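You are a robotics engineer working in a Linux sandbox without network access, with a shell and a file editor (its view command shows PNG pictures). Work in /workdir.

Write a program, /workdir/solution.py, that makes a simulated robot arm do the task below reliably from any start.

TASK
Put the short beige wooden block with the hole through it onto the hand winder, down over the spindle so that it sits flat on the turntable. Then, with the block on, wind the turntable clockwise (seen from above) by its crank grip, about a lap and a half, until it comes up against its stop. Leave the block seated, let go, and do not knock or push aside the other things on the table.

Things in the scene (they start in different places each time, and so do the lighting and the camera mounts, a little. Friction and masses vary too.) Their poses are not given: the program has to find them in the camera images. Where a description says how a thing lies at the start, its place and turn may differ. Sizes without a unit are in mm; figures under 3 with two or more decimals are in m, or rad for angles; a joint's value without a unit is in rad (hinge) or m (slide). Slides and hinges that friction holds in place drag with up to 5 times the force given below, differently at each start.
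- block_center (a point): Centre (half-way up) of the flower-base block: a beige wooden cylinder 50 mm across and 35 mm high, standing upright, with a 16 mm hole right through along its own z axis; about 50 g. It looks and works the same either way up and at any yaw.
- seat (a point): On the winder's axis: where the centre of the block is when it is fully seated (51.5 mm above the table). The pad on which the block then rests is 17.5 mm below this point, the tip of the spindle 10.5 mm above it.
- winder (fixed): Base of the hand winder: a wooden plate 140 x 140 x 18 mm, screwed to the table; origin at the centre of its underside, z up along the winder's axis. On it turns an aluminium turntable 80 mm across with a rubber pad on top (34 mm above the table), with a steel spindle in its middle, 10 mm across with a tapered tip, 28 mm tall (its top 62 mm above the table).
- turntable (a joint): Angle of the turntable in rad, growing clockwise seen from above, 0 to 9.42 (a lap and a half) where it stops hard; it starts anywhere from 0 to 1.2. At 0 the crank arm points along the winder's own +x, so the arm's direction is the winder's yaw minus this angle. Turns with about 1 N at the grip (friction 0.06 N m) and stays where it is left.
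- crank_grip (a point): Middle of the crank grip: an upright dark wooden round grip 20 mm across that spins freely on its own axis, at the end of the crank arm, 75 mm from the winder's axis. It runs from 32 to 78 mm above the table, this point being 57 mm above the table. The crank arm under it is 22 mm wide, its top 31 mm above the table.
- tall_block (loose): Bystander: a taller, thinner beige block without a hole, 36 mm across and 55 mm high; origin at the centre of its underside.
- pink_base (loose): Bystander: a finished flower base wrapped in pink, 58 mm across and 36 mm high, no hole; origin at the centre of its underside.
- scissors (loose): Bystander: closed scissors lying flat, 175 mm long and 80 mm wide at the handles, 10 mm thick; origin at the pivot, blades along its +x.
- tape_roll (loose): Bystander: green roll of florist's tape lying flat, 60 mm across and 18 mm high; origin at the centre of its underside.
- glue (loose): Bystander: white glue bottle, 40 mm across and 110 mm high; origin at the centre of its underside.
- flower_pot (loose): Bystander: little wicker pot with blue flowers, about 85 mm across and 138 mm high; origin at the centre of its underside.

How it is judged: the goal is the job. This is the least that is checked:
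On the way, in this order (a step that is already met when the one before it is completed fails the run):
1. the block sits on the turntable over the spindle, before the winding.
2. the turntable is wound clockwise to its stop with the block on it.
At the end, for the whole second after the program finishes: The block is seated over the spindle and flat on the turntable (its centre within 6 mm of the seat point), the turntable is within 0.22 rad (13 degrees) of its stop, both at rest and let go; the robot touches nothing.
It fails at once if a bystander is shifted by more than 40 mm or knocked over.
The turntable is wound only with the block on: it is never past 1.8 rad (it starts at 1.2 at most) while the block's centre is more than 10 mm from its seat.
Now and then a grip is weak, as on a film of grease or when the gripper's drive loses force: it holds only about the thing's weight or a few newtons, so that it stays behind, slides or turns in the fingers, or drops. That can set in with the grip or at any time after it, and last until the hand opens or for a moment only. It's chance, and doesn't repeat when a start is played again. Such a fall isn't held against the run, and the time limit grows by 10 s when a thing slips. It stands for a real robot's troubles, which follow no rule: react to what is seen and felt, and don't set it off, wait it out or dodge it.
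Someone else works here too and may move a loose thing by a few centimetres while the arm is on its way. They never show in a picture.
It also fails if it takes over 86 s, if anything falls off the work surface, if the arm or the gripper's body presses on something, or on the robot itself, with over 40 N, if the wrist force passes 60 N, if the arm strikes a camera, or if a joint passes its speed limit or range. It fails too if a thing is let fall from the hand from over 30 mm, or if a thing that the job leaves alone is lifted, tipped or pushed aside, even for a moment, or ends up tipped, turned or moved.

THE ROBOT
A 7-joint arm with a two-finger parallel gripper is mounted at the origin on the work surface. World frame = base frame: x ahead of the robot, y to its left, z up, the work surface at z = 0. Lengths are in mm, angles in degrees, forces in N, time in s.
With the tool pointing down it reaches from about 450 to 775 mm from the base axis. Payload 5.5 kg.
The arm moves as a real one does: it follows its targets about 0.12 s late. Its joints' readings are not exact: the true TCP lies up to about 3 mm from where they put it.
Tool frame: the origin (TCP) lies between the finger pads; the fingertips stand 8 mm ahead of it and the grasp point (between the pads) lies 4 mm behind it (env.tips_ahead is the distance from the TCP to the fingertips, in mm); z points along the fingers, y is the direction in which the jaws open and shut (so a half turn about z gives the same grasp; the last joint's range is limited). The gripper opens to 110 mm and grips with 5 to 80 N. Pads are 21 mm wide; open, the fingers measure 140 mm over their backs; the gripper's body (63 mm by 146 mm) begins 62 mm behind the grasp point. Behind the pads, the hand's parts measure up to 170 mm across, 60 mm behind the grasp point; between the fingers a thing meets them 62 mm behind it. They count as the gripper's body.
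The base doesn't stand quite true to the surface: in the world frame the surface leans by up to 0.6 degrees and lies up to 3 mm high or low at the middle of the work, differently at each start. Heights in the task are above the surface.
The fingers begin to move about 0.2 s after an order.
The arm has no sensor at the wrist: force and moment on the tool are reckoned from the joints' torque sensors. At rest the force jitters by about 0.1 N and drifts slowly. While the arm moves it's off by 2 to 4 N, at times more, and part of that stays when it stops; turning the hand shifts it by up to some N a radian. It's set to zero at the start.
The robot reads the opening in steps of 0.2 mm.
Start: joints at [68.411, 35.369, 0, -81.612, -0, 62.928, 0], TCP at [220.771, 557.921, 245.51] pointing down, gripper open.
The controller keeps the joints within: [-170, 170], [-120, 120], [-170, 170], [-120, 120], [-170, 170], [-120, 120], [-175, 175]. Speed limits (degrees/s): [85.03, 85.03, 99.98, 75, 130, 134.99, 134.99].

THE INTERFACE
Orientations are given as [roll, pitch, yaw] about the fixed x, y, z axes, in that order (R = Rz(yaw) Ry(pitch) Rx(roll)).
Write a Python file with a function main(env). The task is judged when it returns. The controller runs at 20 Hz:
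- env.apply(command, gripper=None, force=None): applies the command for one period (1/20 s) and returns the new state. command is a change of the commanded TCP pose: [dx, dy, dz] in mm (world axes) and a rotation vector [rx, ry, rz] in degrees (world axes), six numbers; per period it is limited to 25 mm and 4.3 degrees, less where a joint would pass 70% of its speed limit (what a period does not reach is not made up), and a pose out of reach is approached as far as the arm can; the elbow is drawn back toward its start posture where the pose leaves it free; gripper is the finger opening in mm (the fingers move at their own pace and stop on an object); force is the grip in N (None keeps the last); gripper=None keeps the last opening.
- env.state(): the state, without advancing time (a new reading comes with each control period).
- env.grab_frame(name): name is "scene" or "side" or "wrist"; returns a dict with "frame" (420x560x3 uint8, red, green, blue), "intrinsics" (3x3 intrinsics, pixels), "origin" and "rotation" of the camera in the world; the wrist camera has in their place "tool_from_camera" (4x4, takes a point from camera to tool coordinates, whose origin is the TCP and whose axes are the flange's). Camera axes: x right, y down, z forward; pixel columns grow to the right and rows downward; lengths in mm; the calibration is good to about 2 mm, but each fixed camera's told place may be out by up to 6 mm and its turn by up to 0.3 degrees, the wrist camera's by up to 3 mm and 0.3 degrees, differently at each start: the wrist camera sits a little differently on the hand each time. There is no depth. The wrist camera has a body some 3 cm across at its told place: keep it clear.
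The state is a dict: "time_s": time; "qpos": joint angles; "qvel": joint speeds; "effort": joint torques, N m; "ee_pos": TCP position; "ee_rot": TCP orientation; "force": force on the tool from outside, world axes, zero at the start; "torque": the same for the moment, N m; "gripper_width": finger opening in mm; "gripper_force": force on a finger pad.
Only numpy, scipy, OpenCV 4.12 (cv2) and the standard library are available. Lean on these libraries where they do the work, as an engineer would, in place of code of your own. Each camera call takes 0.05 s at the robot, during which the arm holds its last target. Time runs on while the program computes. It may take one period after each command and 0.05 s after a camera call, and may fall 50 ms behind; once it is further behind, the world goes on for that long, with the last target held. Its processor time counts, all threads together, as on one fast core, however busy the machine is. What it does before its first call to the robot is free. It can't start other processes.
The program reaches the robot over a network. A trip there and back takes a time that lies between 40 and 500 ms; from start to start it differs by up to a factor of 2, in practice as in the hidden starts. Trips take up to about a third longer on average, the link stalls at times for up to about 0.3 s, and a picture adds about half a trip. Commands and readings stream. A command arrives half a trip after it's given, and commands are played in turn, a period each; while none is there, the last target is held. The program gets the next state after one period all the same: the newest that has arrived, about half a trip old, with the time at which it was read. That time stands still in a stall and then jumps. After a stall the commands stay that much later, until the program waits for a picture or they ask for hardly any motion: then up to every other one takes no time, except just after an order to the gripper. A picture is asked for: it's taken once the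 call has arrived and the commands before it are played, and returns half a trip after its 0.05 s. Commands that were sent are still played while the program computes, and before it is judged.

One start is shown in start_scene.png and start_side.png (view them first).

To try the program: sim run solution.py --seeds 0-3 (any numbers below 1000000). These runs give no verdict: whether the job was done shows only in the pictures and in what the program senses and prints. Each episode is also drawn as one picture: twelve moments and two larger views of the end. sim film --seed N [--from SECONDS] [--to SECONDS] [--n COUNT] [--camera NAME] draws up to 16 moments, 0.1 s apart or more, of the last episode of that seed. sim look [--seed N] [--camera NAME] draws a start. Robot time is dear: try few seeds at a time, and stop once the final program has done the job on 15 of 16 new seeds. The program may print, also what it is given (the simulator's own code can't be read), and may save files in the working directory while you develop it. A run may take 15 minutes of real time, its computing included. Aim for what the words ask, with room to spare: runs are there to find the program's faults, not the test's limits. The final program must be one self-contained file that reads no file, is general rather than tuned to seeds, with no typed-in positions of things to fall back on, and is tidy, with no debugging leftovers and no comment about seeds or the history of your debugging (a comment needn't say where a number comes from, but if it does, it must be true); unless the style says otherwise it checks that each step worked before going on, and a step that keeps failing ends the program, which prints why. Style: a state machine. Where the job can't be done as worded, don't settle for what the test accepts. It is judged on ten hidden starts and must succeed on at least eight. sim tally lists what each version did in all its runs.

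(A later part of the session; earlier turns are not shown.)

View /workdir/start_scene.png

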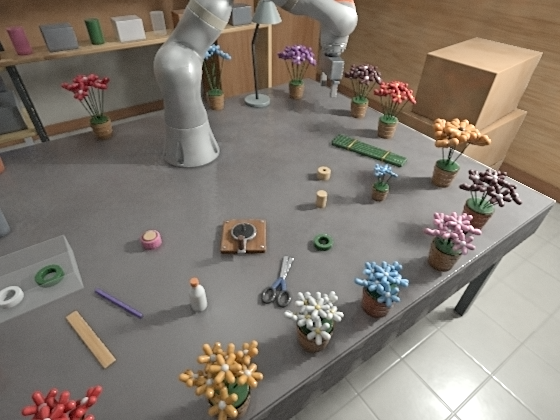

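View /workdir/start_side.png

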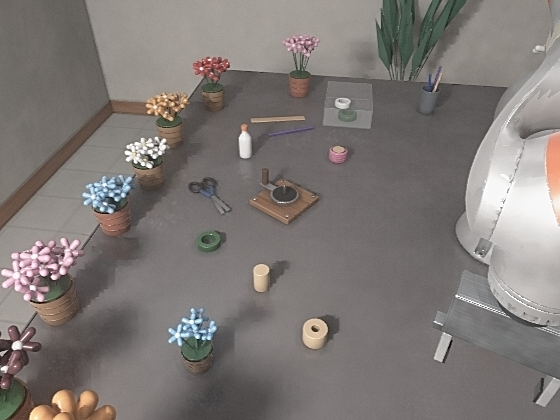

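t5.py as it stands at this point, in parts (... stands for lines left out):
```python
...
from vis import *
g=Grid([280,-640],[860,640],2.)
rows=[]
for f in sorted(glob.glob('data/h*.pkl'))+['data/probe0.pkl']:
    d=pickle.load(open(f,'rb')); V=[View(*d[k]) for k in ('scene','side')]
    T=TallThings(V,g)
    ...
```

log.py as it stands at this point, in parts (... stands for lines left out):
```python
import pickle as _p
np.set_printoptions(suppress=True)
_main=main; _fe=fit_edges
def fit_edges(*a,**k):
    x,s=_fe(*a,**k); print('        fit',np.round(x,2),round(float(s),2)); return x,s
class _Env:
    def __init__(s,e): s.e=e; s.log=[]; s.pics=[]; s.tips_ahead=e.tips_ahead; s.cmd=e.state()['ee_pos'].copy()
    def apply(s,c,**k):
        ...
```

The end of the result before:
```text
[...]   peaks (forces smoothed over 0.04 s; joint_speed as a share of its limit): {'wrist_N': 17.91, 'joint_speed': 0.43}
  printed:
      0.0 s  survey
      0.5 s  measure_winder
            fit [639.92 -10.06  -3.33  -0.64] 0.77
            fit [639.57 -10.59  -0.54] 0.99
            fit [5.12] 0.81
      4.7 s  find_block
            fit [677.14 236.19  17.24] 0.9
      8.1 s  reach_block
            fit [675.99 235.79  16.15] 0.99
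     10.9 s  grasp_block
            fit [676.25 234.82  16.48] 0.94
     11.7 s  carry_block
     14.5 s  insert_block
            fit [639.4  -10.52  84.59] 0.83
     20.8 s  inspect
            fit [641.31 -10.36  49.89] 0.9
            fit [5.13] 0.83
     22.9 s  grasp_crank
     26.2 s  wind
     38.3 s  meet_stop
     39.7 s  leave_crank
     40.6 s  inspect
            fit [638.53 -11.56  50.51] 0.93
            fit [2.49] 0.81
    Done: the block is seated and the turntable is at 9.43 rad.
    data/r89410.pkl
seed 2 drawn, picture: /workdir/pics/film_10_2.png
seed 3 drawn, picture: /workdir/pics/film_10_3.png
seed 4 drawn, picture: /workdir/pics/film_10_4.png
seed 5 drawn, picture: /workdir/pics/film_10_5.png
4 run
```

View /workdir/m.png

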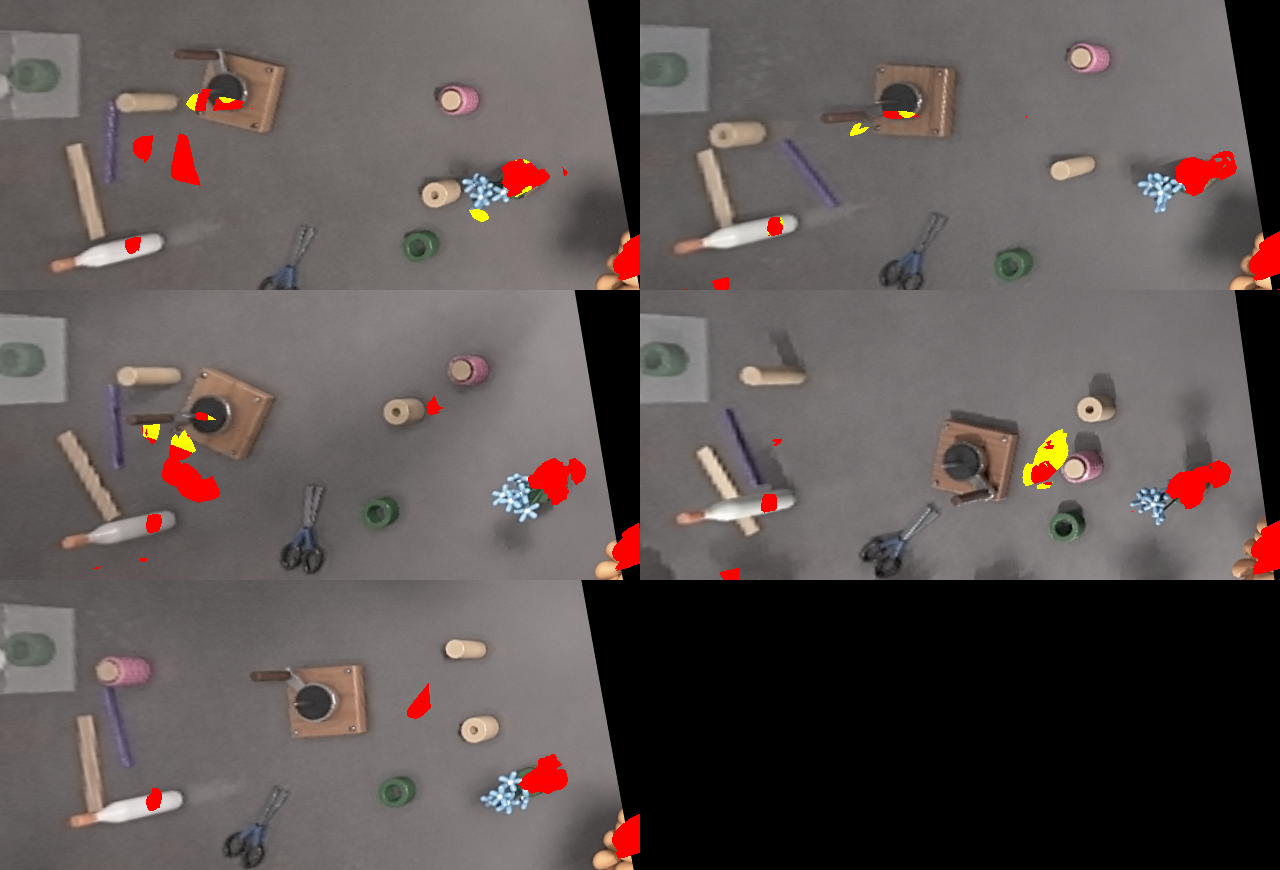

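```bash
cd /workdir; python3 - <<'E'
s=open('vis.py').read()
a=s.index('class TallThings'); b=s.index('def winder_score')
s=s[:a]+s[b:]
s=s.replace('''def rough_place(''','''def glue_score(view, grid):
    """High where an orange cap stands on a white bottle."""
    cap = grid.ring_mean(view.sample(view.wood, grid.at(GLUE_TOP - 7)), 0, 6)
    white = np.clip(view.highlight() - 1, 0, 0.5) * (1 - view.wood)
    return cap * np.mean([grid.ring_mean(view.sample(white, grid.at(z)), 0, 10) for z in (30, 45, 60)], 0)


def flower_score(view, grid):
    """High where there are blue flowers."""
    red, green, blue = cv2.split(view.tint())
    blueness = np.clip(20 * np.minimum(blue - red, 3 * (green - red)), 0, 1)
    return grid.ring_mean(view.sample(blueness, grid.at(FLOWER_TOP - 18)), 0, FLOWER_R)


def rough_place(''')
s=s.replace('''        bright = self.light > 1.3 * cv2.medianBlur(self.light.astype(np.uint8), 61)
        return cv2.morphologyEx((coloured | bright).astype(np.float32), cv2.MORPH_OPEN, np.ones((3, 3)))
''','''        mask = (coloured | (self.highlight() > 1.3)).astype(np.float32)
        return cv2.morphologyEx(mask, cv2.MORPH_OPEN, np.ones((3, 3)))
''')
s=s.replace('''    def things(''','''    def highlight(self):
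        """Each pixel's brightness over that of its surroundings."""
        return self.light / np.maximum(cv2.medianBlur(self.light.astype(np.uint8), 61), 1)

    def things(''')
s=s.replace('START_ANGLE_MAX, STOP','GLUE_R, GLUE_TOP = 20.0, 110.0\nFLOWER_R, FLOWER_TOP = 43.0, 138.0\nSTART_ANGLE_MAX, STOP',1)
s=s.replace('''FINGER_ROWS_FROM = 0.64     # share of a wrist picture's height from which the fingers hide things
''','')
open('vis.py','w').write(s)
E
cat > t5.py <<'E'
import pickle,glob
from vis import *
g=Grid([280,-640],[860,640],2.)
rows=[]
D=[[pickle.load(open(f,'rb'))[k] for k in ('scene','side')] for f in sorted(glob.glob('data/h*.pkl'))+['data/probe0.pkl']]+[pickle.load(open(f,'rb'))[1][:2] for f in sorted(glob.glob('data/r*.pkl'))]
for d in D:
    V=[View(*k) for k in d];o=[]
    for sc in (winder_score,block_score,glue_score,flower_score):
        maps=[cv2.dilate(np.maximum(sc(v,g),0),np.ones((7,7))) for v in V]
        m=cv2.GaussianBlur(np.mean(np.sqrt(maps),0)**2,(0,0),2);p,s=g.peak(m)
        m[np.linalg.norm(g.points-p,axis=-1)>0]*=1;m[np.linalg.norm(g.points-p,axis=-1)<70]=0
        o.append('%s %.2f/%.2f'%(p[:2],s,m.max()))
    print(*o,sep=' | ')
E
python3 t5.py; python3 show.py data/r3860.pkl; cp m.png m2.png; python3 show.py data/r793.pkl
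```

View /workdir/m2.png

View /workdir/m.png

```text
[ 460. -178.] 0.65/0.41 | [660. 242.] 0.23/0.04 | [ 766. -366.] 0.39/0.09 | [630. 406.] 0.83/0.32
[ 488. -110.] 0.76/0.31 | [ 552. -446.] 0.16/0.06 | [ 730. -362.] 0.37/0.08 | [626. 474.] 0.82/0.32
[ 530. -204.] 0.74/0.30 | [520. 168.] 0.20/0.05 | [ 740. -322.] 0.27/0.06 | [660. 466.] 0.87/0.35
[628.  16.] 0.80/0.29 | [520. 272.] 0.32/0.07 | [ 708. -380.] 0.48/0.04 | [672. 462.] 0.81/0.33
[520.   4.] 0.77/0.31 | [572. 326.] 0.22/0.03 | [ 716. -322.] 0.36/0.04 | [670. 456.] 0.85/0.38
[ 538. -134.] 0.70/0.29 | [504. 174.] 0.21/0.04 | [ 748. -302.] 0.37/0.04 | [618. 444.] 0.87/0.35
[ 460. -180.] 0.65/0.41 | [660. 242.] 0.23/0.04 | [ 766. -366.] 0.39/0.09 | [630. 406.] 0.83/0.32
[640. -10.] 0.82/0.27 | [674. 236.] 0.34/0.05 | [ 752. -348.] 0.45/0.04 | [594. 476.] 0.89/0.37
[628.  16.] 0.80/0.29 | [520. 272.] 0.32/0.07 | [ 708. -380.] 0.48/0.04 | [672. 462.] 0.81/0.33
[ 488. -110.] 0.76/0.31 | [ 552. -446.] 0.16/0.06 | [ 730. -362.] 0.37/0.08 | [626. 474.] 0.82/0.32
```

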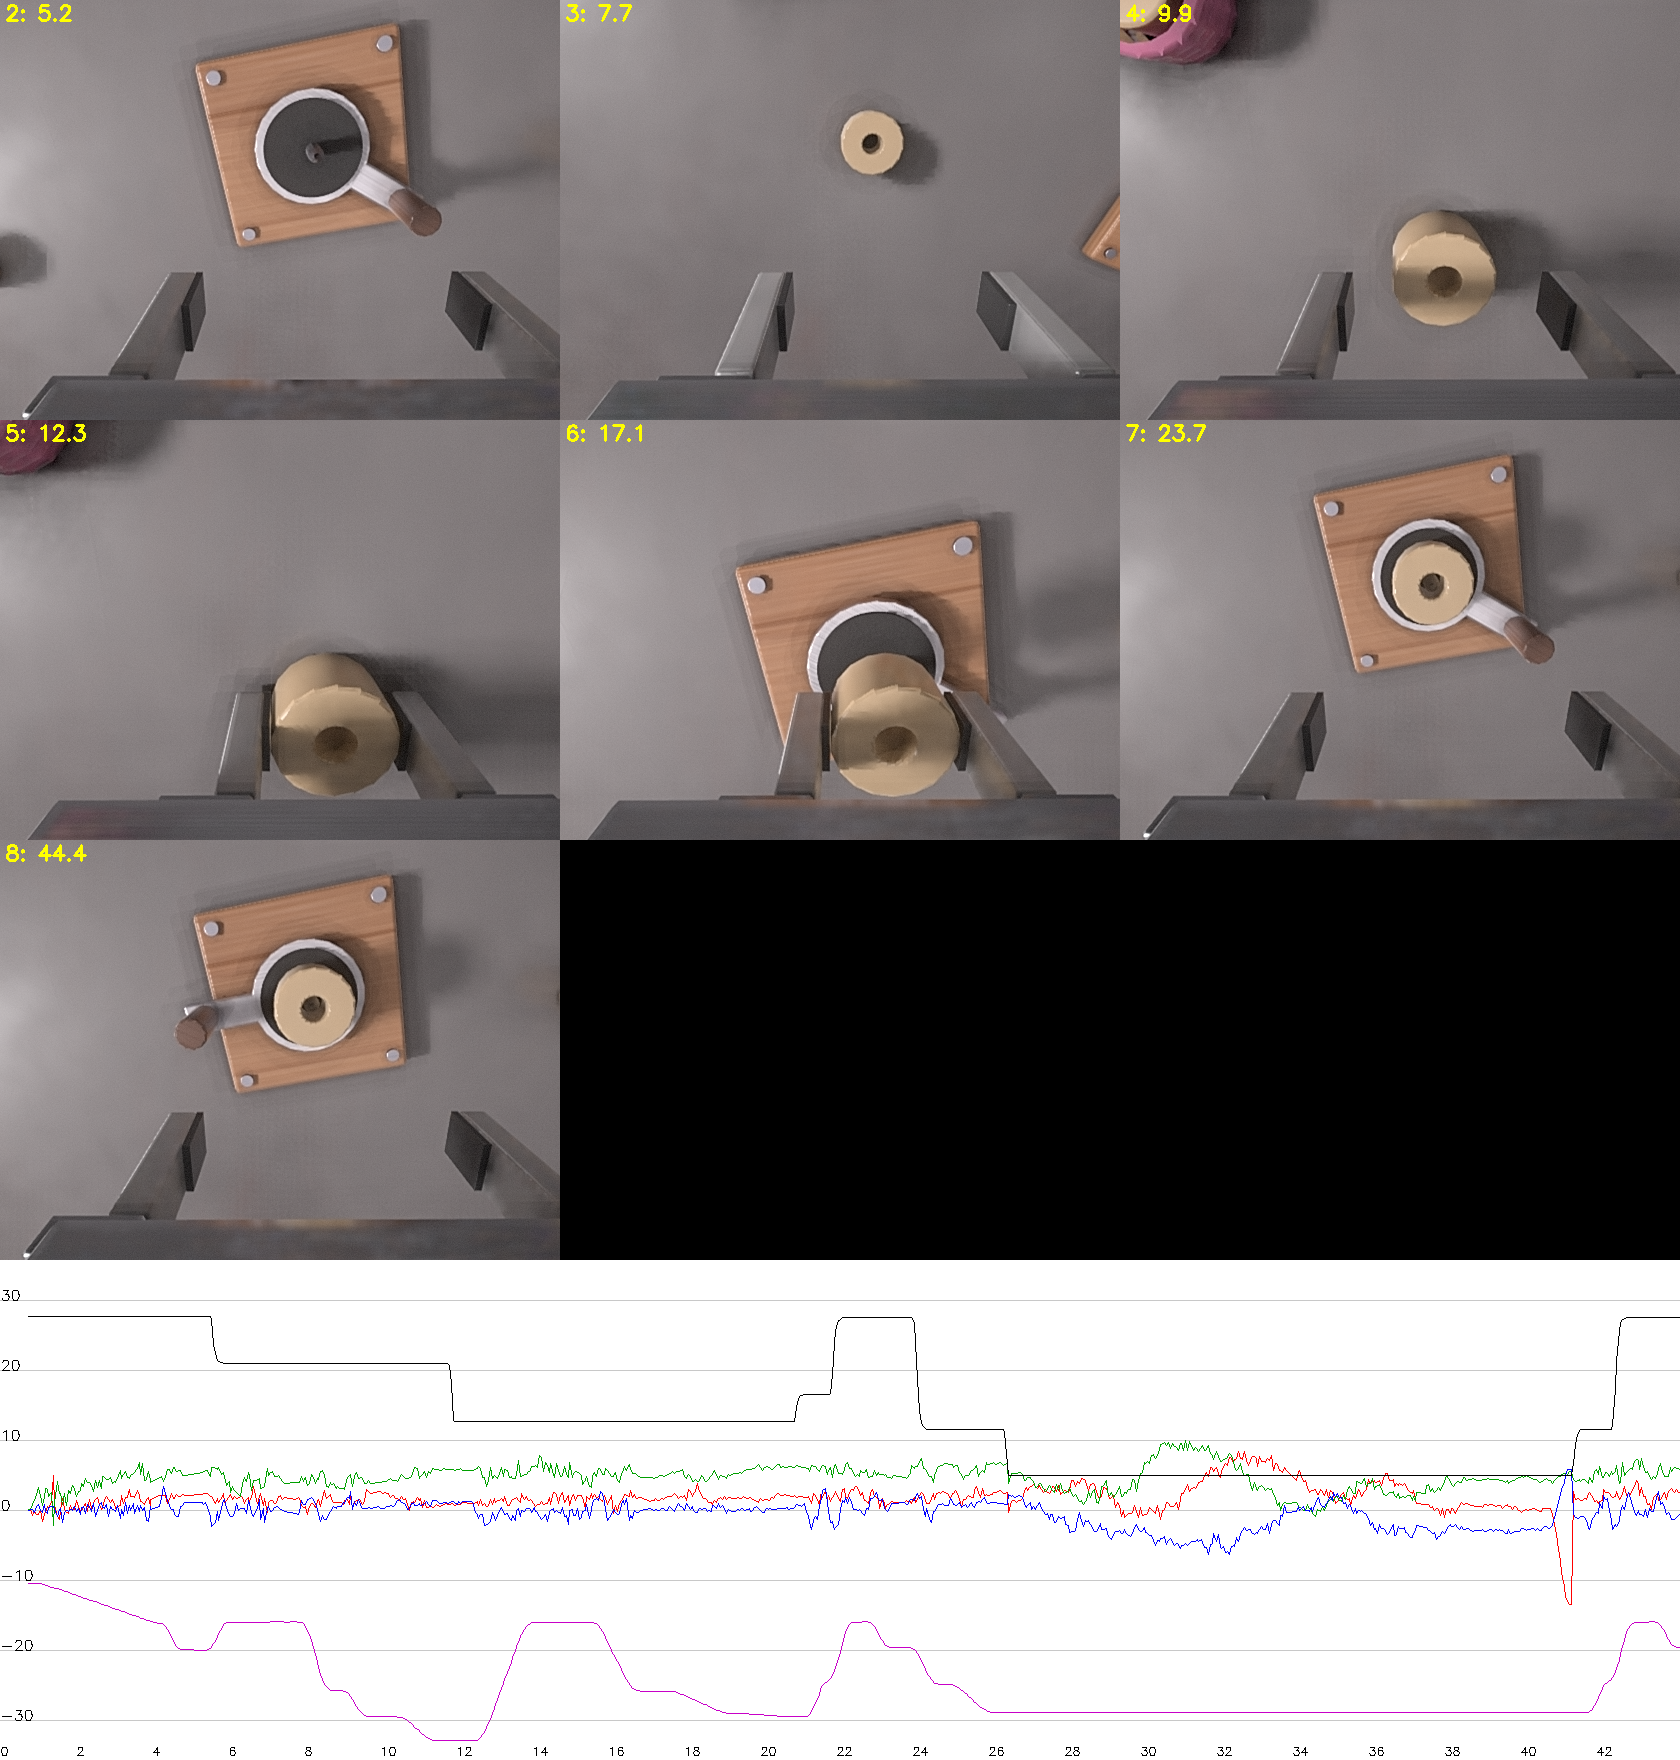

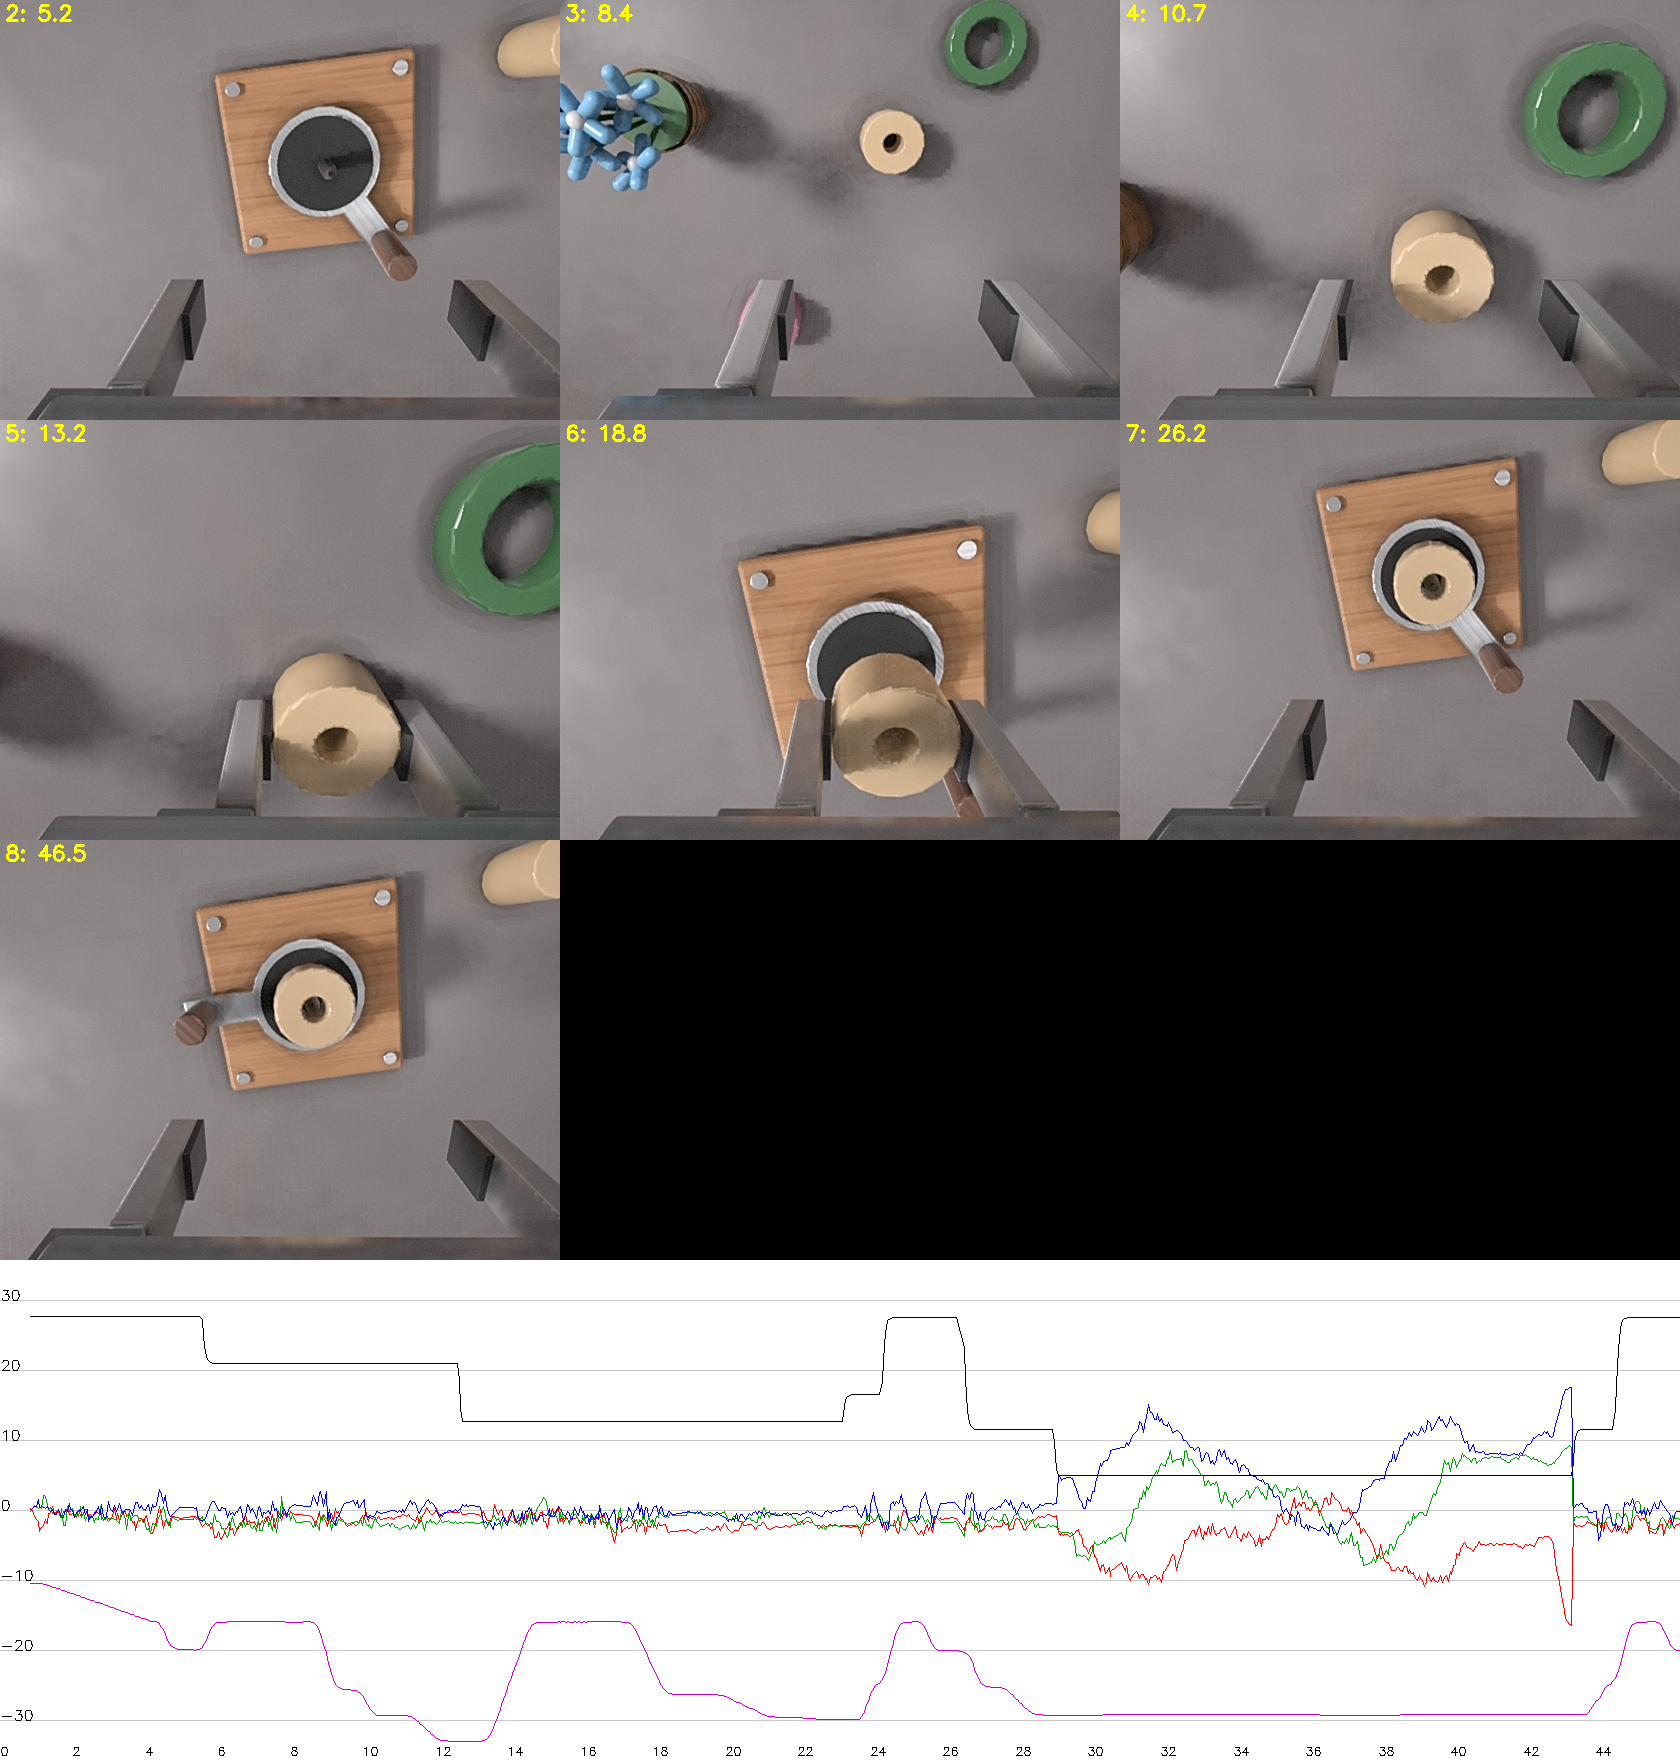

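```bash
cd /workdir; python3 - <<'E'
s=open('vis.py').read()
a=s.index('# The things.'); b=s.index('UP = np')
s=s[:a]+'''# The things. Heights are above the table; widths are those of the outlines in the
# pictures, which rounded edges make a little smaller than the nominal ones.
BLOCK_R, BLOCK_H, BLOCK_BEVEL, HOLE_R = 24.55, 35.0, 0.7, 8.0
PLATE_HALF, PLATE_TOP = 69.4, 18.0
TURNTABLE_R, PAD_R, PAD_TOP, SPINDLE_TOP = 40.0, 33.8, 34.0, 62.0
SEAT_HEIGHT = PAD_TOP + BLOCK_H / 2
CRANK_R, ARM_HALF, ARM_TOP = 75.0, 10.6, 31.0
GRIP_R, GRIP_TOP = 9.8, 78.0
GLUE_R, GLUE_TOP = 20.0, 110.0
FLOWER_R, FLOWER_TOP = 43.0, 138.0
START_ANGLE_MAX, STOP_ANGLE = 1.2, 9.42

# The hand. The grips are light, so that the pads slide before forces grow large.
FULL_OPENING = 110.0
BLOCK_OPENING, RELEASE_OPENING, BLOCK_FORCE = 84.0, 66.0, 11.0
CRANK_OPENING, CRANK_FORCE = 46.0, 14.0
BLOCK_GRASP_RISE = 2.0      # TCP above the block's centre
CRANK_GRASP_HEIGHT = 58.0   # TCP above the table
CAMERA_SETBACK = 84.0       # wrist camera from the TCP, along the tool's -x

# Motion.
PERIOD = 0.05
TRAVEL_SPEED, WIND_SPEED, CREEP_SPEED = 280.0, 60.0, 4.0
TURN_SPEED = 1.2
TRAVEL_HEIGHT = 190.0       # clears everything on the table, even with the block in hand
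LINK_WAIT = 0.9             # by then an order's effect shows in the readings
VERTICAL_GIVE = 0.07        # mm per N, while winding
GIVE_TIME = 1.0
MAX_TRIES = 4

'''+s[b:]
s=s.replace('''    alone = 1 - grid.ring_mean(wood, BLOCK_R + 5, BLOCK_R + 15)
''','''    alone = 1 - 0.8 * grid.ring_mean(wood, BLOCK_R + 5, BLOCK_R + 15)
''')
s=s.replace('< 1.2) / len','< 1.5) / len')
s=s.replace('''    ends = [centre + side * axis * BLOCK_H / 2 for side in (1, -1)]
    return join([circle(ends[0], BLOCK_R, axis), circle(ends[1], BLOCK_R, axis),
                 circle(ends[0], HOLE_R, axis, 24)])''','''    half = axis * (BLOCK_H / 2 - BLOCK_BEVEL)
    return join([circle(centre + half, BLOCK_R, axis), circle(centre - half, BLOCK_R, axis),
                 circle(centre + half, HOLE_R, axis, 24)])''')
a=s.index('def fit_block('); b=s.index('def fit_winder')
s=s[:a]+'''def fit_block(view, centre):
    """The centre of the upright block, and the fit's support."""
    return fit_edges(view, lambda x: block_edges(x, UP), centre, (12, 6, 3, 2),
                     lambda x: block_outline(view, x, UP))


def fit_leaning_block(view, centre, lean):
    """The centre and the axis of a block that may lean, and the fit's support."""
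    def pose(x):
        return x[:3], unit(np.array([*x[3:], 1.0]))
    x, support = fit_edges(view, lambda x: block_edges(*pose(x)), [*centre, *lean[:2]], (10, 5, 3, 2),
                           lambda x: block_outline(view, *pose(x)))
    return *pose(x), support


def best_block_fit(view, guesses, good):
    """Centre, axis and support of the block. It is taken to lean only if that fits much better."""
    centre, support = max((fit_block(view, guess) for guess in guesses), key=lambda fit: fit[1])
    if support >= good:
        return centre, UP, support
    leaning = max((fit_leaning_block(view, centre, 0.4 * heading(side))
                   for side in np.radians(np.arange(0, 360, 45))), key=lambda fit: fit[2])
    return leaning if leaning[2] > support + 0.15 else (centre, UP, support)


def locate_block(view, near):
    """The block in a wrist picture, be it on the table or on top of something."""
    grid = Grid(near - 150, near + 150, 2.0)
    guesses = []
    for floor in (0, PLATE_TOP, PAD_TOP):
        place, score = grid.peak(block_score(view, grid, floor + BLOCK_H))
        if score > 0.03:
            guesses.append(at_height(place, floor + BLOCK_H / 2))
    return best_block_fit(view, guesses, 0.8) if guesses else (near, UP, 0.0)


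'''+s[b:]
s=s.replace('''def rough_place(views, grid, score):
    """The place where the views agree best, allowing for their calibration errors."""
    slack = np.ones((7, 7))
    maps = [cv2.dilate(np.maximum(score(view, grid), 0), slack) for view in views]
    return grid.peak(cv2.GaussianBlur(np.mean(np.sqrt(maps), 0) ** 2, (0, 0), 2))''','''def rough_place(views, grid, score, not_near=None):
    """The place where the views agree best, allowing for their calibration errors."""
    slack = np.ones((7, 7))
    maps = [cv2.dilate(np.maximum(score(view, grid), 0), slack) for view in views]
    agreed = cv2.GaussianBlur(np.mean(np.sqrt(maps), 0) ** 2, (0, 0), 2)
    if not_near is not None:
        agreed[flat_distance(grid.points, not_near) < 60] = 0
    return grid.peak(agreed)''')
s=s.replace('''def from_rpy(''','''def flat_distance(points, point):
    return np.linalg.norm((points - point)[..., :2], axis=-1)


def from_rpy(''')
s=s.replace('''        self.low, self.cell = np.asarray(low[:2], float), cell
''','''        self.cell = cell
''')
open('vis.py','w').write(s)
E
cat > ctl.py <<'E'


# ---------------------------------------------------------------- the arm

def hand_rotation(yaw):
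    """The hand pointing straight down, with its x axis at the given yaw."""
    return Rotation.from_euler("xyz", [np.pi, 0, yaw])


def natural_yaw(point):
    """The hand's yaw over a point with the last joint in the middle of its range."""
    return azimuth(point) + np.pi


def polar(point):
    return np.array([np.hypot(*point[:2]), azimuth(point), point[2]])


def arc(start, goal, shares):
    """Points on the way from start to goal that swings round the robot's base."""
    radius, angle, z = (polar(start) + np.outer(shares, polar(goal) - polar(start))).T
    return radius[:, None] * heading(angle) + z[:, None] * UP


def ramp(length, speed, rise_time=0.35):
    """Shares of a path's length, one for each period, with a smooth start and end."""
    cruise = np.ones(max(1, int(np.ceil(length / speed / PERIOD))))
    rates = np.convolve(cruise, np.ones(round(rise_time / PERIOD)))
    return np.cumsum(rates) / rates.sum()


class Arm:
    """Keeps count of the commanded pose and moves it smoothly."""

    def __init__(self, env):
        self.env = env
        self.state = env.state()
        self.adopt_reading()

    def adopt_reading(self):
        self.pos = np.array(self.state["ee_pos"], float)
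        self.rotation = from_rpy(self.state["ee_rot"])
        middle = natural_yaw(self.pos)
        self.yaw = middle + wrap(np.radians(self.state["ee_rot"][2]) - middle)

    @property
    def force(self):
        return np.array(self.state["force"])

    @property
    def width(self):
        return self.state["gripper_width"]

    def step(self, pos, yaw=None):
        self.yaw = self.yaw if yaw is None else yaw
        rotation = hand_rotation(self.yaw)
        turn = (rotation * self.rotation.inv()).as_rotvec(degrees=True)
        self.state = self.env.apply(np.r_[pos - self.pos, turn])
        self.pos, self.rotation = np.array(pos), rotation

    def glide(self, goal, yaw=None, speed=TRAVEL_SPEED, stop=None):
        """Move without waiting for the arm to arrive. False if stop() ended the move early."""
        turn = 0.0 if yaw is None else yaw - self.yaw
        outward, swing, rise = polar(goal) - polar(self.pos)
        length = np.linalg.norm([1.3 * outward, swing * polar(goal)[0], rise])
        turn_time = max(abs(turn), abs(turn - swing)) / TURN_SPEED
        shares = ramp(max(length, turn_time * speed), speed)
        for pos, hand_yaw in zip(arc(self.pos, goal, shares), self.yaw + shares * turn):
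            self.step(pos, hand_yaw)
            if stop and stop():
                return False
        return True

    def on_target(self, slack):
        turn = (from_rpy(self.state["ee_rot"]) * self.rotation.inv()).magnitude()
        return np.linalg.norm(self.state["ee_pos"] - self.pos) < slack and 200 * turn < slack

    def rest(self):
        """Wait until the arm has reached its target or has long stood still."""
        moved_at = self.state["time_s"]
        while not self.on_target(0.2) and self.state["time_s"] - moved_at < LINK_WAIT:
            self.step(self.pos)
            if np.abs(self.state["qvel"]).max() > 1.0:
                moved_at = self.state["time_s"]

    def go(self, goal, yaw=None, speed=TRAVEL_SPEED):
        """Move through free space and come to rest, making up what the controller cut short."""
        yaw = self.yaw if yaw is None else yaw
        for pace in (speed, speed / 2):
            self.glide(goal, yaw, pace)
            self.rest()
            if self.on_target(1.0):
                return
            self.adopt_reading()

    def rise(self, z):
        if self.pos[2] < z:
            self.glide(at_height(self.pos, z))

    def descend(self, z, speed, limit, stop=None):
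        """Go straight down. False if stop() or a push of more than limit ended the move."""
        free = self.force[2]

        def halted():
            return self.force[2] - free > limit or bool(stop and stop())
        if self.glide(at_height(self.pos, z), speed=speed, stop=halted):
            self.rest()
        if halted():
            self.step(self.pos + np.clip(self.state["ee_pos"][2] - self.pos[2], 0, 12) * UP)
            return False
        return True

    def order_jaws(self, width, force=None):
        self.state = self.env.apply(np.zeros(6), gripper=width, force=force)

    def jaws(self, width, force=None):
        """Order an opening and wait until the fingers have reached it or have stopped."""
        self.order_jaws(width, force)
        start, last, since = self.width, self.width, self.state["time_s"]
        while abs(self.width - width) > 1.5:
            self.step(self.pos)
            if abs(self.width - last) > 0.3:
                last, since = self.width, self.state["time_s"]
            if self.state["time_s"] - since > (0.2 if abs(last - start) > 3 else LINK_WAIT + 0.3):
                break

    def look(self, camera="wrist"):
        shot = self.env.grab_frame(camera)
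        self.state = self.env.state()
        return View(shot, self.state)

    def to_tool(self, point):
        return from_rpy(self.state["ee_rot"]).inv().apply(point - self.state["ee_pos"])

    def to_world(self, point):
        return from_rpy(self.state["ee_rot"]).apply(point) + self.state["ee_pos"]


# ---------------------------------------------------------------- the job

class GiveUp(Exception):
    """A step keeps failing."""


class Job:
    """The state machine: each state is a method that returns the next state, or None at the end."""

    def __init__(self, env):
        self.arm = Arm(env)
        self.table = Grid([280, -640], [860, 640], 2.0)
        self.setbacks = Counter()
        self.tall = []              # place and radius of the things that reach above the crank
        self.winder = None          # the winder's origin
        self.winder_yaw = None
        self.angle = None           # the turntable's angle
        self.block = None           # the block's centre, where it was last seen or lost
        self.block_axis = UP
        self.home = None            # the block's centre where it was first picked up
        self.finger_room = 0.0      # room round the open fingers at the chosen grasp
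        self.held = np.zeros(3)     # the held block's centre in the tool frame
        self.jaw_middle = 0.0       # tool y at which the wrist camera sees the middle of the jaws
        self.free_force = None      # the force reading before the fingers closed on the crank
        self.wound = False          # whether the crank has been wound as far as the stop should be

    def run(self):
        state = self.survey
        while state:
            print(f"{self.arm.state['time_s']:5.1f} s  {state.__name__}")
            state = state()

    def retry(self, state, why):
        """Go on with the given state after a failed check, unless it keeps failing."""
        self.setbacks[why] += 1
        if self.setbacks[why] >= MAX_TRIES:
            raise GiveUp(f"{why} ({MAX_TRIES} times)")
        print(f"         {why}")
        return state

    # Looking and planning

    def look_down_on(self, point, height):
        """A wrist picture with the camera nearly above the point."""
        yaw = natural_yaw(point)
        goal = at_height(point + CAMERA_SETBACK / 2 * heading(yaw), height)
        goal[:2] *= np.clip(polar(goal)[0], 420, 760) / polar(goal)[0]
        self.arm.go(goal, yaw)
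        return self.arm.look()

    def look_at_winder(self):
        return self.look_down_on(self.winder, self.winder[2] + 160)

    def room_from_tall(self, points):
        return min((flat_distance(points, place).min() - radius for place, radius in self.tall), default=np.inf)

    def low_obstacles(self, view):
        """Places round the block where the fingers must not come down."""
        grid = Grid(self.block - 120, self.block + 120, 2.0)
        others = view.things()
        outline = cv2.convexHull(view.project(block_edges(self.block, self.block_axis)[0]).astype(np.int32))
        cv2.fillConvexPoly(others, outline, 0)
        cv2.polylines(others, [outline], True, 0, 9)
        floor = self.block[2] - BLOCK_H / 2
        taken = sum(view.sample(others, grid.at(floor + z)) for z in (15, 35)) > 0.5
        from_axis = flat_distance(grid.points, self.winder)
        above_table = floor - self.winder[2]
        if above_table > PLATE_TOP / 2:     # the fingertips stay above the winder's plate
            grip = self.winder + CRANK_R * heading(self.winder_yaw - self.angle)
            taken &= from_axis > PLATE_HALF * np.sqrt(2) + 10
            taken |= flat_distance(grid.points, grip) < GRIP_R + 3
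            taken |= from_axis < (TURNTABLE_R if above_table < PAD_TOP - 6 else HOLE_R)
        return grid.points[taken]

    def plan_grasp(self, view):
        """The yaw that leaves the fingers, the hand and the camera most room, and the fingers' room."""
        low = self.low_obstacles(view)[:, :2]
        fingers = [(x, side * (BLOCK_OPENING / 2 + y), 0) for x in (-11, 11) for y in (0, 15) for side in (-1, 1)]
        body = [(x, y, 0) for x in (-32, 32) for y in (-85, -40, 40, 85)] + [(-CAMERA_SETBACK - 15, 22, 0)]
        options = []
        for turn in np.radians(np.arange(-90, 91, 10)):
            yaw = natural_yaw(self.block) + turn
            hand = hand_rotation(yaw)
            finger_room = cdist((self.block + hand.apply(fingers))[:, :2], low).min(initial=20)
            body_room = min(self.room_from_tall(self.block + hand.apply(body)), 30)
            pads_askew = abs(hand.apply([0, 1, 0]) @ self.block_axis)
            options.append((finger_room + body_room - 4 * abs(turn) - 30 * pads_askew, yaw, finger_room))
        return max(options)[1:]

    def is_seated(self, centre):
        seat = self.winder + SEAT_HEIGHT * UP
        return flat_distance(centre, seat) < 6 and abs(centre[2] - seat[2]) < 7

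    # Handling the block and the crank

    def block_lost(self):
        return not 2 * BLOCK_R - 3 < self.arm.width < 2 * BLOCK_R + 12

    def measure_held(self):
        """Find the block, which may have slid, between the fingers. True if it is there, upright."""
        view, expected = self.arm.look(), self.arm.to_world(self.held)
        centre, axis, support = best_block_fit(view, [expected - slid * UP for slid in (0, 8, 16)], 0.7)
        if support < 0.45 or self.block_lost():
            return False
        self.held = self.arm.to_tool(centre)
        return axis[2] > np.cos(np.radians(8))

    def holding_at(self, centre, yaw):
        """The TCP position that puts the held block's centre at a point."""
        return centre - hand_rotation(yaw).apply(self.held)

    def over_spindle(self, bottom):
        """The TCP position that has the held block on the winder's axis, its underside at a height."""
        return self.holding_at(self.winder + (bottom + BLOCK_H / 2) * UP, natural_yaw(self.winder))

    def carry_over(self, place, yaw):
        """Carry the block to above a place, no higher than need be. False if it got lost."""
        arm = self.arm
        goal = self.holding_at(at_height(place, self.winder[2] + GRIP_TOP + 22 + BLOCK_H / 2), yaw)
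        if self.room_from_tall(arc(arm.pos, goal, np.linspace(0, 1, 60))) < 60:
            goal[2] = TRAVEL_HEIGHT
        if (arm.glide(at_height(arm.pos, goal[2]), speed=150, stop=self.block_lost)
                and arm.glide(goal, yaw, 250, self.block_lost)):
            arm.go(goal, yaw)
        self.block = arm.to_world(self.held)
        return not self.block_lost()

    def on_crank(self, angle):
        """The TCP position that has the crank grip between the pads at a turntable angle."""
        grip = self.winder + CRANK_GRASP_HEIGHT * UP + CRANK_R * heading(self.winder_yaw - angle)
        return grip - hand_rotation(natural_yaw(self.winder)).apply([0, self.jaw_middle, 0])

    def turn_crank(self, angle):
        """One period of winding. The hand gives way up and down, as the table may lean."""
        arm, goal = self.arm, self.on_crank(angle)
        relieved = goal[2] + VERTICAL_GIVE * (arm.force - self.free_force)[2]
        arm.step(at_height(goal, arm.pos[2] + (relieved - arm.pos[2]) * PERIOD / GIVE_TIME))
        self.angle = angle

    def crank_lost(self):
        return abs(self.arm.width - 2 * GRIP_R) > 4

    # States

    def survey(self):
        views = [self.arm.look("scene"), self.arm.look("side")]
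        self.winder, winder_found = rough_place(views, self.table, winder_score)
        self.block, block_found = rough_place(views, self.table, block_score)
        if winder_found < 0.2 or block_found < 0.02:
            return self.retry(self.survey, "the fixed cameras do not show the winder and the block")
        for score, radius in ((glue_score, GLUE_R), (flower_score, FLOWER_R)):
            place, found = rough_place(views, self.table, score)
            if found > 0.08:
                self.tall.append((place, radius))
        return self.measure_winder

    def measure_winder(self):
        view = self.look_at_winder()
        origin, yaw, plate_support = fit_winder(view, self.winder)
        crank, crank_support = fit_crank(view, origin)
        if plate_support < 0.55 or crank_support < 0.3 or abs(origin[2]) > 20:
            return self.retry(self.measure_winder, "the winder does not fit its picture")
        # The turntable starts within less than a quarter turn, which settles the square plate's yaw.
        self.angle = wrap(yaw - crank - START_ANGLE_MAX / 2, np.pi / 2) + START_ANGLE_MAX / 2
        self.winder, self.winder_yaw = origin, crank + self.angle
        return self.find_block

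    def find_block(self):
        self.arm.order_jaws(BLOCK_OPENING)
        view = self.look_down_on(self.block, TRAVEL_HEIGHT)
        centre, axis, support = locate_block(view, self.block)
        if support < 0.65 or not 0 < centre[2] < 110 or axis[2] < 0.7:
            return self.retry(self.search_table, "the block is not in sight, hole up")
        self.block, self.block_axis = centre, axis
        if self.is_seated(centre):
            return self.inspect
        yaw, self.finger_room = self.plan_grasp(view)
        self.arm.glide(centre + 75 * UP, yaw)
        return self.reach_block

    def search_table(self):
        views = [self.arm.look("scene"), self.arm.look("side")]
        self.block, _ = rough_place(views, self.table, block_score, not_near=self.block)
        return self.find_block

    def reach_block(self):
        """Look once more from just above the block, then bring the fingers down beside it."""
        arm = self.arm
        arm.go(self.block + (BLOCK_H / 2 + 25) * UP, speed=120)
        centre, _, support = best_block_fit(arm.look(), [self.block], 0.7)
        if support < 0.55 or np.linalg.norm(centre - self.block) > 12:
            arm.rise(TRAVEL_HEIGHT)
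            return self.retry(self.find_block, "the block is not where it was")
        self.block = centre
        arm.glide(at_height(centre, arm.pos[2]))
        if not arm.descend(centre[2] + BLOCK_GRASP_RISE, 50 if self.finger_room > 6 else 2 * CREEP_SPEED, 8):
            arm.rise(TRAVEL_HEIGHT)
            return self.retry(self.find_block, "the fingers met something beside the block")
        return self.grasp_block

    def grasp_block(self):
        self.arm.jaws(0, BLOCK_FORCE)
        if self.block_lost():
            return self.retry(self.let_go, "the fingers did not close on the block")
        if self.home is None:
            self.home = self.block
        self.held = self.arm.to_tool(self.block)
        if self.measure_held():
            self.jaw_middle = self.held[1]
        return self.carry_block

    def carry_block(self):
        if self.carry_over(self.winder, natural_yaw(self.winder)) and self.measure_held():
            return self.insert_block
        if self.block_lost():
            return self.retry(self.let_go, "the block slipped out of the fingers")
        return self.retry(self.put_back, "the block is not upright in the fingers")

    def insert_block(self):
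        """Lower the block: slowly while the spindle enters the hole, and slowly onto the pad."""
        arm = self.arm
        arm.go(self.over_spindle(SPINDLE_TOP + 3), speed=120)
        entered = all(arm.descend(self.over_spindle(bottom)[2], speed, 8, self.block_lost)
                      for bottom, speed in ((SPINDLE_TOP - 5, CREEP_SPEED), (PAD_TOP + 3, 30)))
        if entered:
            felt_pad = not arm.descend(self.over_spindle(PAD_TOP - 4)[2], CREEP_SPEED, 5)
            if felt_pad or (self.measure_held() and self.is_seated(arm.to_world(self.held))):
                return self.release_block
        if self.block_lost():
            return self.retry(self.let_go, "the block slipped out of the fingers")
        return self.retry(self.carry_block, "the block did not go down over the spindle")

    def release_block(self):
        self.arm.jaws(RELEASE_OPENING)
        self.arm.rise(self.winder[2] + GRIP_TOP + 25)
        return self.inspect

    def put_back(self):
        """Set a crooked block down where it came from, so that it rights itself."""
        if self.carry_over(self.home, natural_yaw(self.home)):
            level = self.home[2] + BLOCK_GRASP_RISE
            if self.arm.descend(level + 30, 80, 8, self.block_lost):
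                self.arm.descend(level, 12, 5, self.block_lost)
        return self.let_go

    def let_go(self):
        self.arm.jaws(BLOCK_OPENING)
        self.arm.rise(TRAVEL_HEIGHT)
        return self.find_block

    def inspect(self):
        """Check the block's seat and read the turntable's angle."""
        self.arm.order_jaws(FULL_OPENING)
        view = self.look_at_winder()
        centre, support = fit_block(view, self.winder + SEAT_HEIGHT * UP)
        if support < 0.5 or not self.is_seated(centre):
            self.block = self.winder
            return self.retry(self.find_block, "the block is not seated")
        crank, support = fit_crank(view, self.winder)
        if support < 0.3:
            return self.retry(self.inspect, "the crank does not fit its picture")
        self.angle += wrap(self.winder_yaw - crank - self.angle)
        if STOP_ANGLE - self.angle < 0.04:
            print(f"Done: the block is seated and the turntable is at {self.angle:.2f} rad.")
            return None
        if self.wound:
            return self.retry(self.grasp_crank, "the turntable is short of its stop")
        return self.grasp_crank

    def grasp_crank(self):
        arm = self.arm
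        grip = self.on_crank(self.angle)
        arm.order_jaws(CRANK_OPENING)
        arm.go(at_height(grip, self.winder[2] + GRIP_TOP + 20))
        arm.jaws(CRANK_OPENING)
        if not arm.descend(grip[2], 50, 8):
            return self.retry(self.leave_crank, "the fingers met something beside the crank grip")
        self.free_force = arm.force
        arm.jaws(0, CRANK_FORCE)
        if self.crank_lost():
            return self.retry(self.leave_crank, "the fingers did not close on the crank grip")
        return self.wind

    def wind(self):
        """Lead the grip round to just before the stop. It spins freely, so the hand keeps its yaw."""
        arm = self.arm
        start, span = self.angle, max(0.0, STOP_ANGLE - 0.06 - self.angle)
        for share in ramp(CRANK_R * span, WIND_SPEED, 0.6):
            self.turn_crank(start + share * span)
            if self.crank_lost():
                return self.retry(self.leave_crank, "the crank grip slipped out of the fingers")
            if np.linalg.norm(arm.force - self.free_force) > 30:
                return self.retry(self.leave_crank, "the crank strains against the hand")
        arm.rest()
        return self.meet_stop

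    def meet_stop(self):
        """Creep on until the stop pushes back."""
        arm = self.arm
        backward = heading(self.winder_yaw - STOP_ANGLE + np.pi / 2)
        drag = arm.force @ backward
        while self.angle < STOP_ANGLE + 0.1 and arm.force @ backward - drag < 6:
            self.turn_crank(self.angle + CREEP_SPEED * PERIOD / CRANK_R)
        self.wound = True
        return self.leave_crank

    def leave_crank(self):
        self.arm.jaws(CRANK_OPENING)
        self.arm.rise(self.winder[2] + GRIP_TOP + 25)
        return self.inspect


def main(env):
    job = Job(env)
    try:
        job.run()
    except GiveUp as reason:
        print(f"Giving up: {reason}.")
        job.arm.rest()
E
python3 - <<'E'
s=open('/workdir/log.py').read()
s=s.replace('''def fit_edges(*a,**k):
    x,s=_fe(*a,**k); print('        fit',np.round(x,2),round(float(s),2)); return x,s
''','''def _spy(n):
    f=globals()[n]
    def g(*a,**k):
        r=f(*a,**k); print('          ',n,*[np.round(v,2) for v in r]); return r
    globals()[n]=g
for _n in ('best_block_fit','fit_winder','fit_crank'): _spy(_n)
_pg=Job.plan_grasp
def _pg2(s,v):
    r=_pg(s,v); print('           grasp turn %.0f room %.0f'%(np.degrees(r[0]-natural_yaw(s.block)),r[1])); return r
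Job.plan_grasp=_pg2
''')
open('/workdir/log.py','w').write(s)
E
sh mk.sh; python3 t5.py; cat > t6.py <<'E'
import pickle,glob,time
from solution import *
np.set_printoptions(precision=2,suppress=True,linewidth=150)
for f in sorted(glob.glob('data/r*.pkl')):
    L,P=pickle.load(open(f,'rb'));V=[View(*p) for p in P];print(f)
    t=time.process_time();c,a,s=locate_block(V[3],P[3][1]['ee_pos']);print(' far',c,s,time.process_time()-t)
    for i in (4,5,6):
        g=c if i<6 else P[6][1]['ee_pos']-3*UP
        print(' ',i,*fit_block(V[i],g),'|',*fit_leaning_block(V[i],g,np.zeros(2)))
    print(' seat',*locate_block(V[7],P[7][1]['ee_pos']),' empty',*locate_block(V[2],P[2][1]['ee_pos']))
E
python3 t6.py
```

```text
[ 460. -178.] 0.65/0.41 | [660. 242.] 0.29/0.06 | [ 766. -366.] 0.39/0.09 | [630. 406.] 0.83/0.32
[ 488. -110.] 0.76/0.31 | [ 552. -446.] 0.21/0.07 | [ 730. -362.] 0.37/0.08 | [626. 474.] 0.82/0.32
[ 530. -204.] 0.74/0.30 | [520. 168.] 0.23/0.06 | [ 740. -322.] 0.27/0.06 | [660. 466.] 0.87/0.35
[628.  16.] 0.80/0.29 | [520. 272.] 0.39/0.09 | [ 708. -380.] 0.48/0.04 | [672. 462.] 0.81/0.33
[520.   4.] 0.77/0.31 | [572. 326.] 0.26/0.05 | [ 716. -322.] 0.36/0.04 | [670. 456.] 0.85/0.38
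[ 538. -134.] 0.70/0.29 | [504. 174.] 0.27/0.05 | [ 748. -302.] 0.37/0.04 | [618. 444.] 0.87/0.35
[ 460. -180.] 0.65/0.41 | [660. 242.] 0.29/0.06 | [ 766. -366.] 0.39/0.09 | [630. 406.] 0.83/0.32
[640. -10.] 0.82/0.27 | [674. 236.] 0.41/0.07 | [ 752. -348.] 0.45/0.04 | [594. 476.] 0.89/0.37
[628.  16.] 0.80/0.29 | [520. 272.] 0.39/0.09 | [ 708. -380.] 0.48/0.04 | [672. 462.] 0.81/0.33
[ 488. -110.] 0.76/0.31 | [ 552. -446.] 0.21/0.07 | [ 730. -362.] 0.37/0.08 | [626. 474.] 0.82/0.32
data/r3860.pkl
 far [510.55 170.55  17.73] 0.9166666666666666 0.08679002299999983
  4 [510.36 170.26  18.64] 0.9305555555555556 | [510.13 170.31  18.41] [ 0.01 -0.01  1.  ] 0.9166666666666666
  5 [510.09 169.76  18.44] 0.8055555555555556 | [510.23 169.91  18.7 ] [ 0.01 -0.01  1.  ] 0.8194444444444444
  6 [ 544.29 -137.43   89.74] 0.8888888888888888 | [ 544.35 -137.5    89.8 ] [ 0.01 -0.01  1.  ] 0.8472222222222222
 seat [ 545.35 -137.27   54.8 ] [0. 0. 1.] 0.9166666666666666  empty [ 588.11 -100.43   30.66] [0. 0. 1.] 0.2638888888888889
data/r793.pkl
 far [672.95 223.27  19.37] 0.9166666666666666 0.0844250230000001
  4 [672.38 223.36  18.4 ] 0.9583333333333334 | [672.31 223.38  18.37] [ 0.   -0.01  1.  ] 0.9583333333333334
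  5 [672.58 222.75  18.82] 0.875 | [672.52 222.74  18.75] [ 0.   -0.01  1.  ] 0.875
  6 [ 452.31 -189.     86.49] 0.9027777777777778 | [ 452.26 -188.96   86.4 ] [-0. -0.  1.] 0.8888888888888888
 seat [ 452.37 -189.35   50.58] [0. 0. 1.] 0.9444444444444444  empty [ 384.16 -220.61  -17.42] [-0.89 -0.14  0.43] 0.7083333333333334
data/r89410.pkl
 far [677.17 236.24  18.06] 0.9027777777777778 0.08033121099999985
  4 [676.51 236.06  17.7 ] 1.0 | [676.47 236.11  17.68] [ 0.01 -0.01  1.  ] 1.0
  5 [676.52 234.99  17.44] 1.0 | [676.56 235.1   17.59] [ 0.01 -0.    1.  ] 0.9722222222222222
  6 [640.04 -10.33  86.  ] 0.9027777777777778 | [640.04 -10.36  85.99] [-0.01  0.    1.  ] 0.8888888888888888
 seat [641.38 -10.33  50.62] [0. 0. 1.] 0.9027777777777778  empty [644.65 -84.02 -26.99] [0. 0. 1.] 0.4583333333333333
data/r92287.pkl
 far [516.48 271.91  18.14] 0.9027777777777778 0.08500133299999968
  4 [518.37 268.24  18.73] 0.9027777777777778 | [518.24 268.26  18.79] [0.01 0.01 1.  ] 0.9166666666666666
  5 [516.57 267.99  19.09] 0.8472222222222222 | [516.58 267.98  19.08] [-0.01  0.01  1.  ] 0.8611111111111112
  6 [623.32  16.42  89.41] 0.9722222222222222 | [623.36  16.52  89.54] [ 0.01 -0.01  1.  ] 0.9722222222222222
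 seat [624.22  16.82  52.82] [0. 0. 1.] 0.9027777777777778  empty [587.     7.3   33.07] [0. 0. 1.] 0.3472222222222222
data/r93289.pkl
 far [ 536.07 -424.89   14.92] 0.9583333333333334 0.09183655599999963
  4 [ 535.47 -426.28   15.59] 0.9722222222222222 | [ 535.52 -426.28   15.62] [-0. -0.  1.] 0.9861111111111112
  5 [ 535.32 -426.6    15.55] 0.9305555555555556 | [ 535.31 -426.63   15.54] [-0.   -0.01  1.  ] 0.875
  6 [ 483.2  -107.45   85.87] 0.9305555555555556 | [ 483.12 -107.41   85.81] [-0.01 -0.01  1.  ] 0.9166666666666666
 seat [ 483.65 -107.03   51.2 ] [0. 0. 1.] 0.9166666666666666  empty [535.25 -51.21 -54.35] [0. 0. 1.] 0.4444444444444444
```

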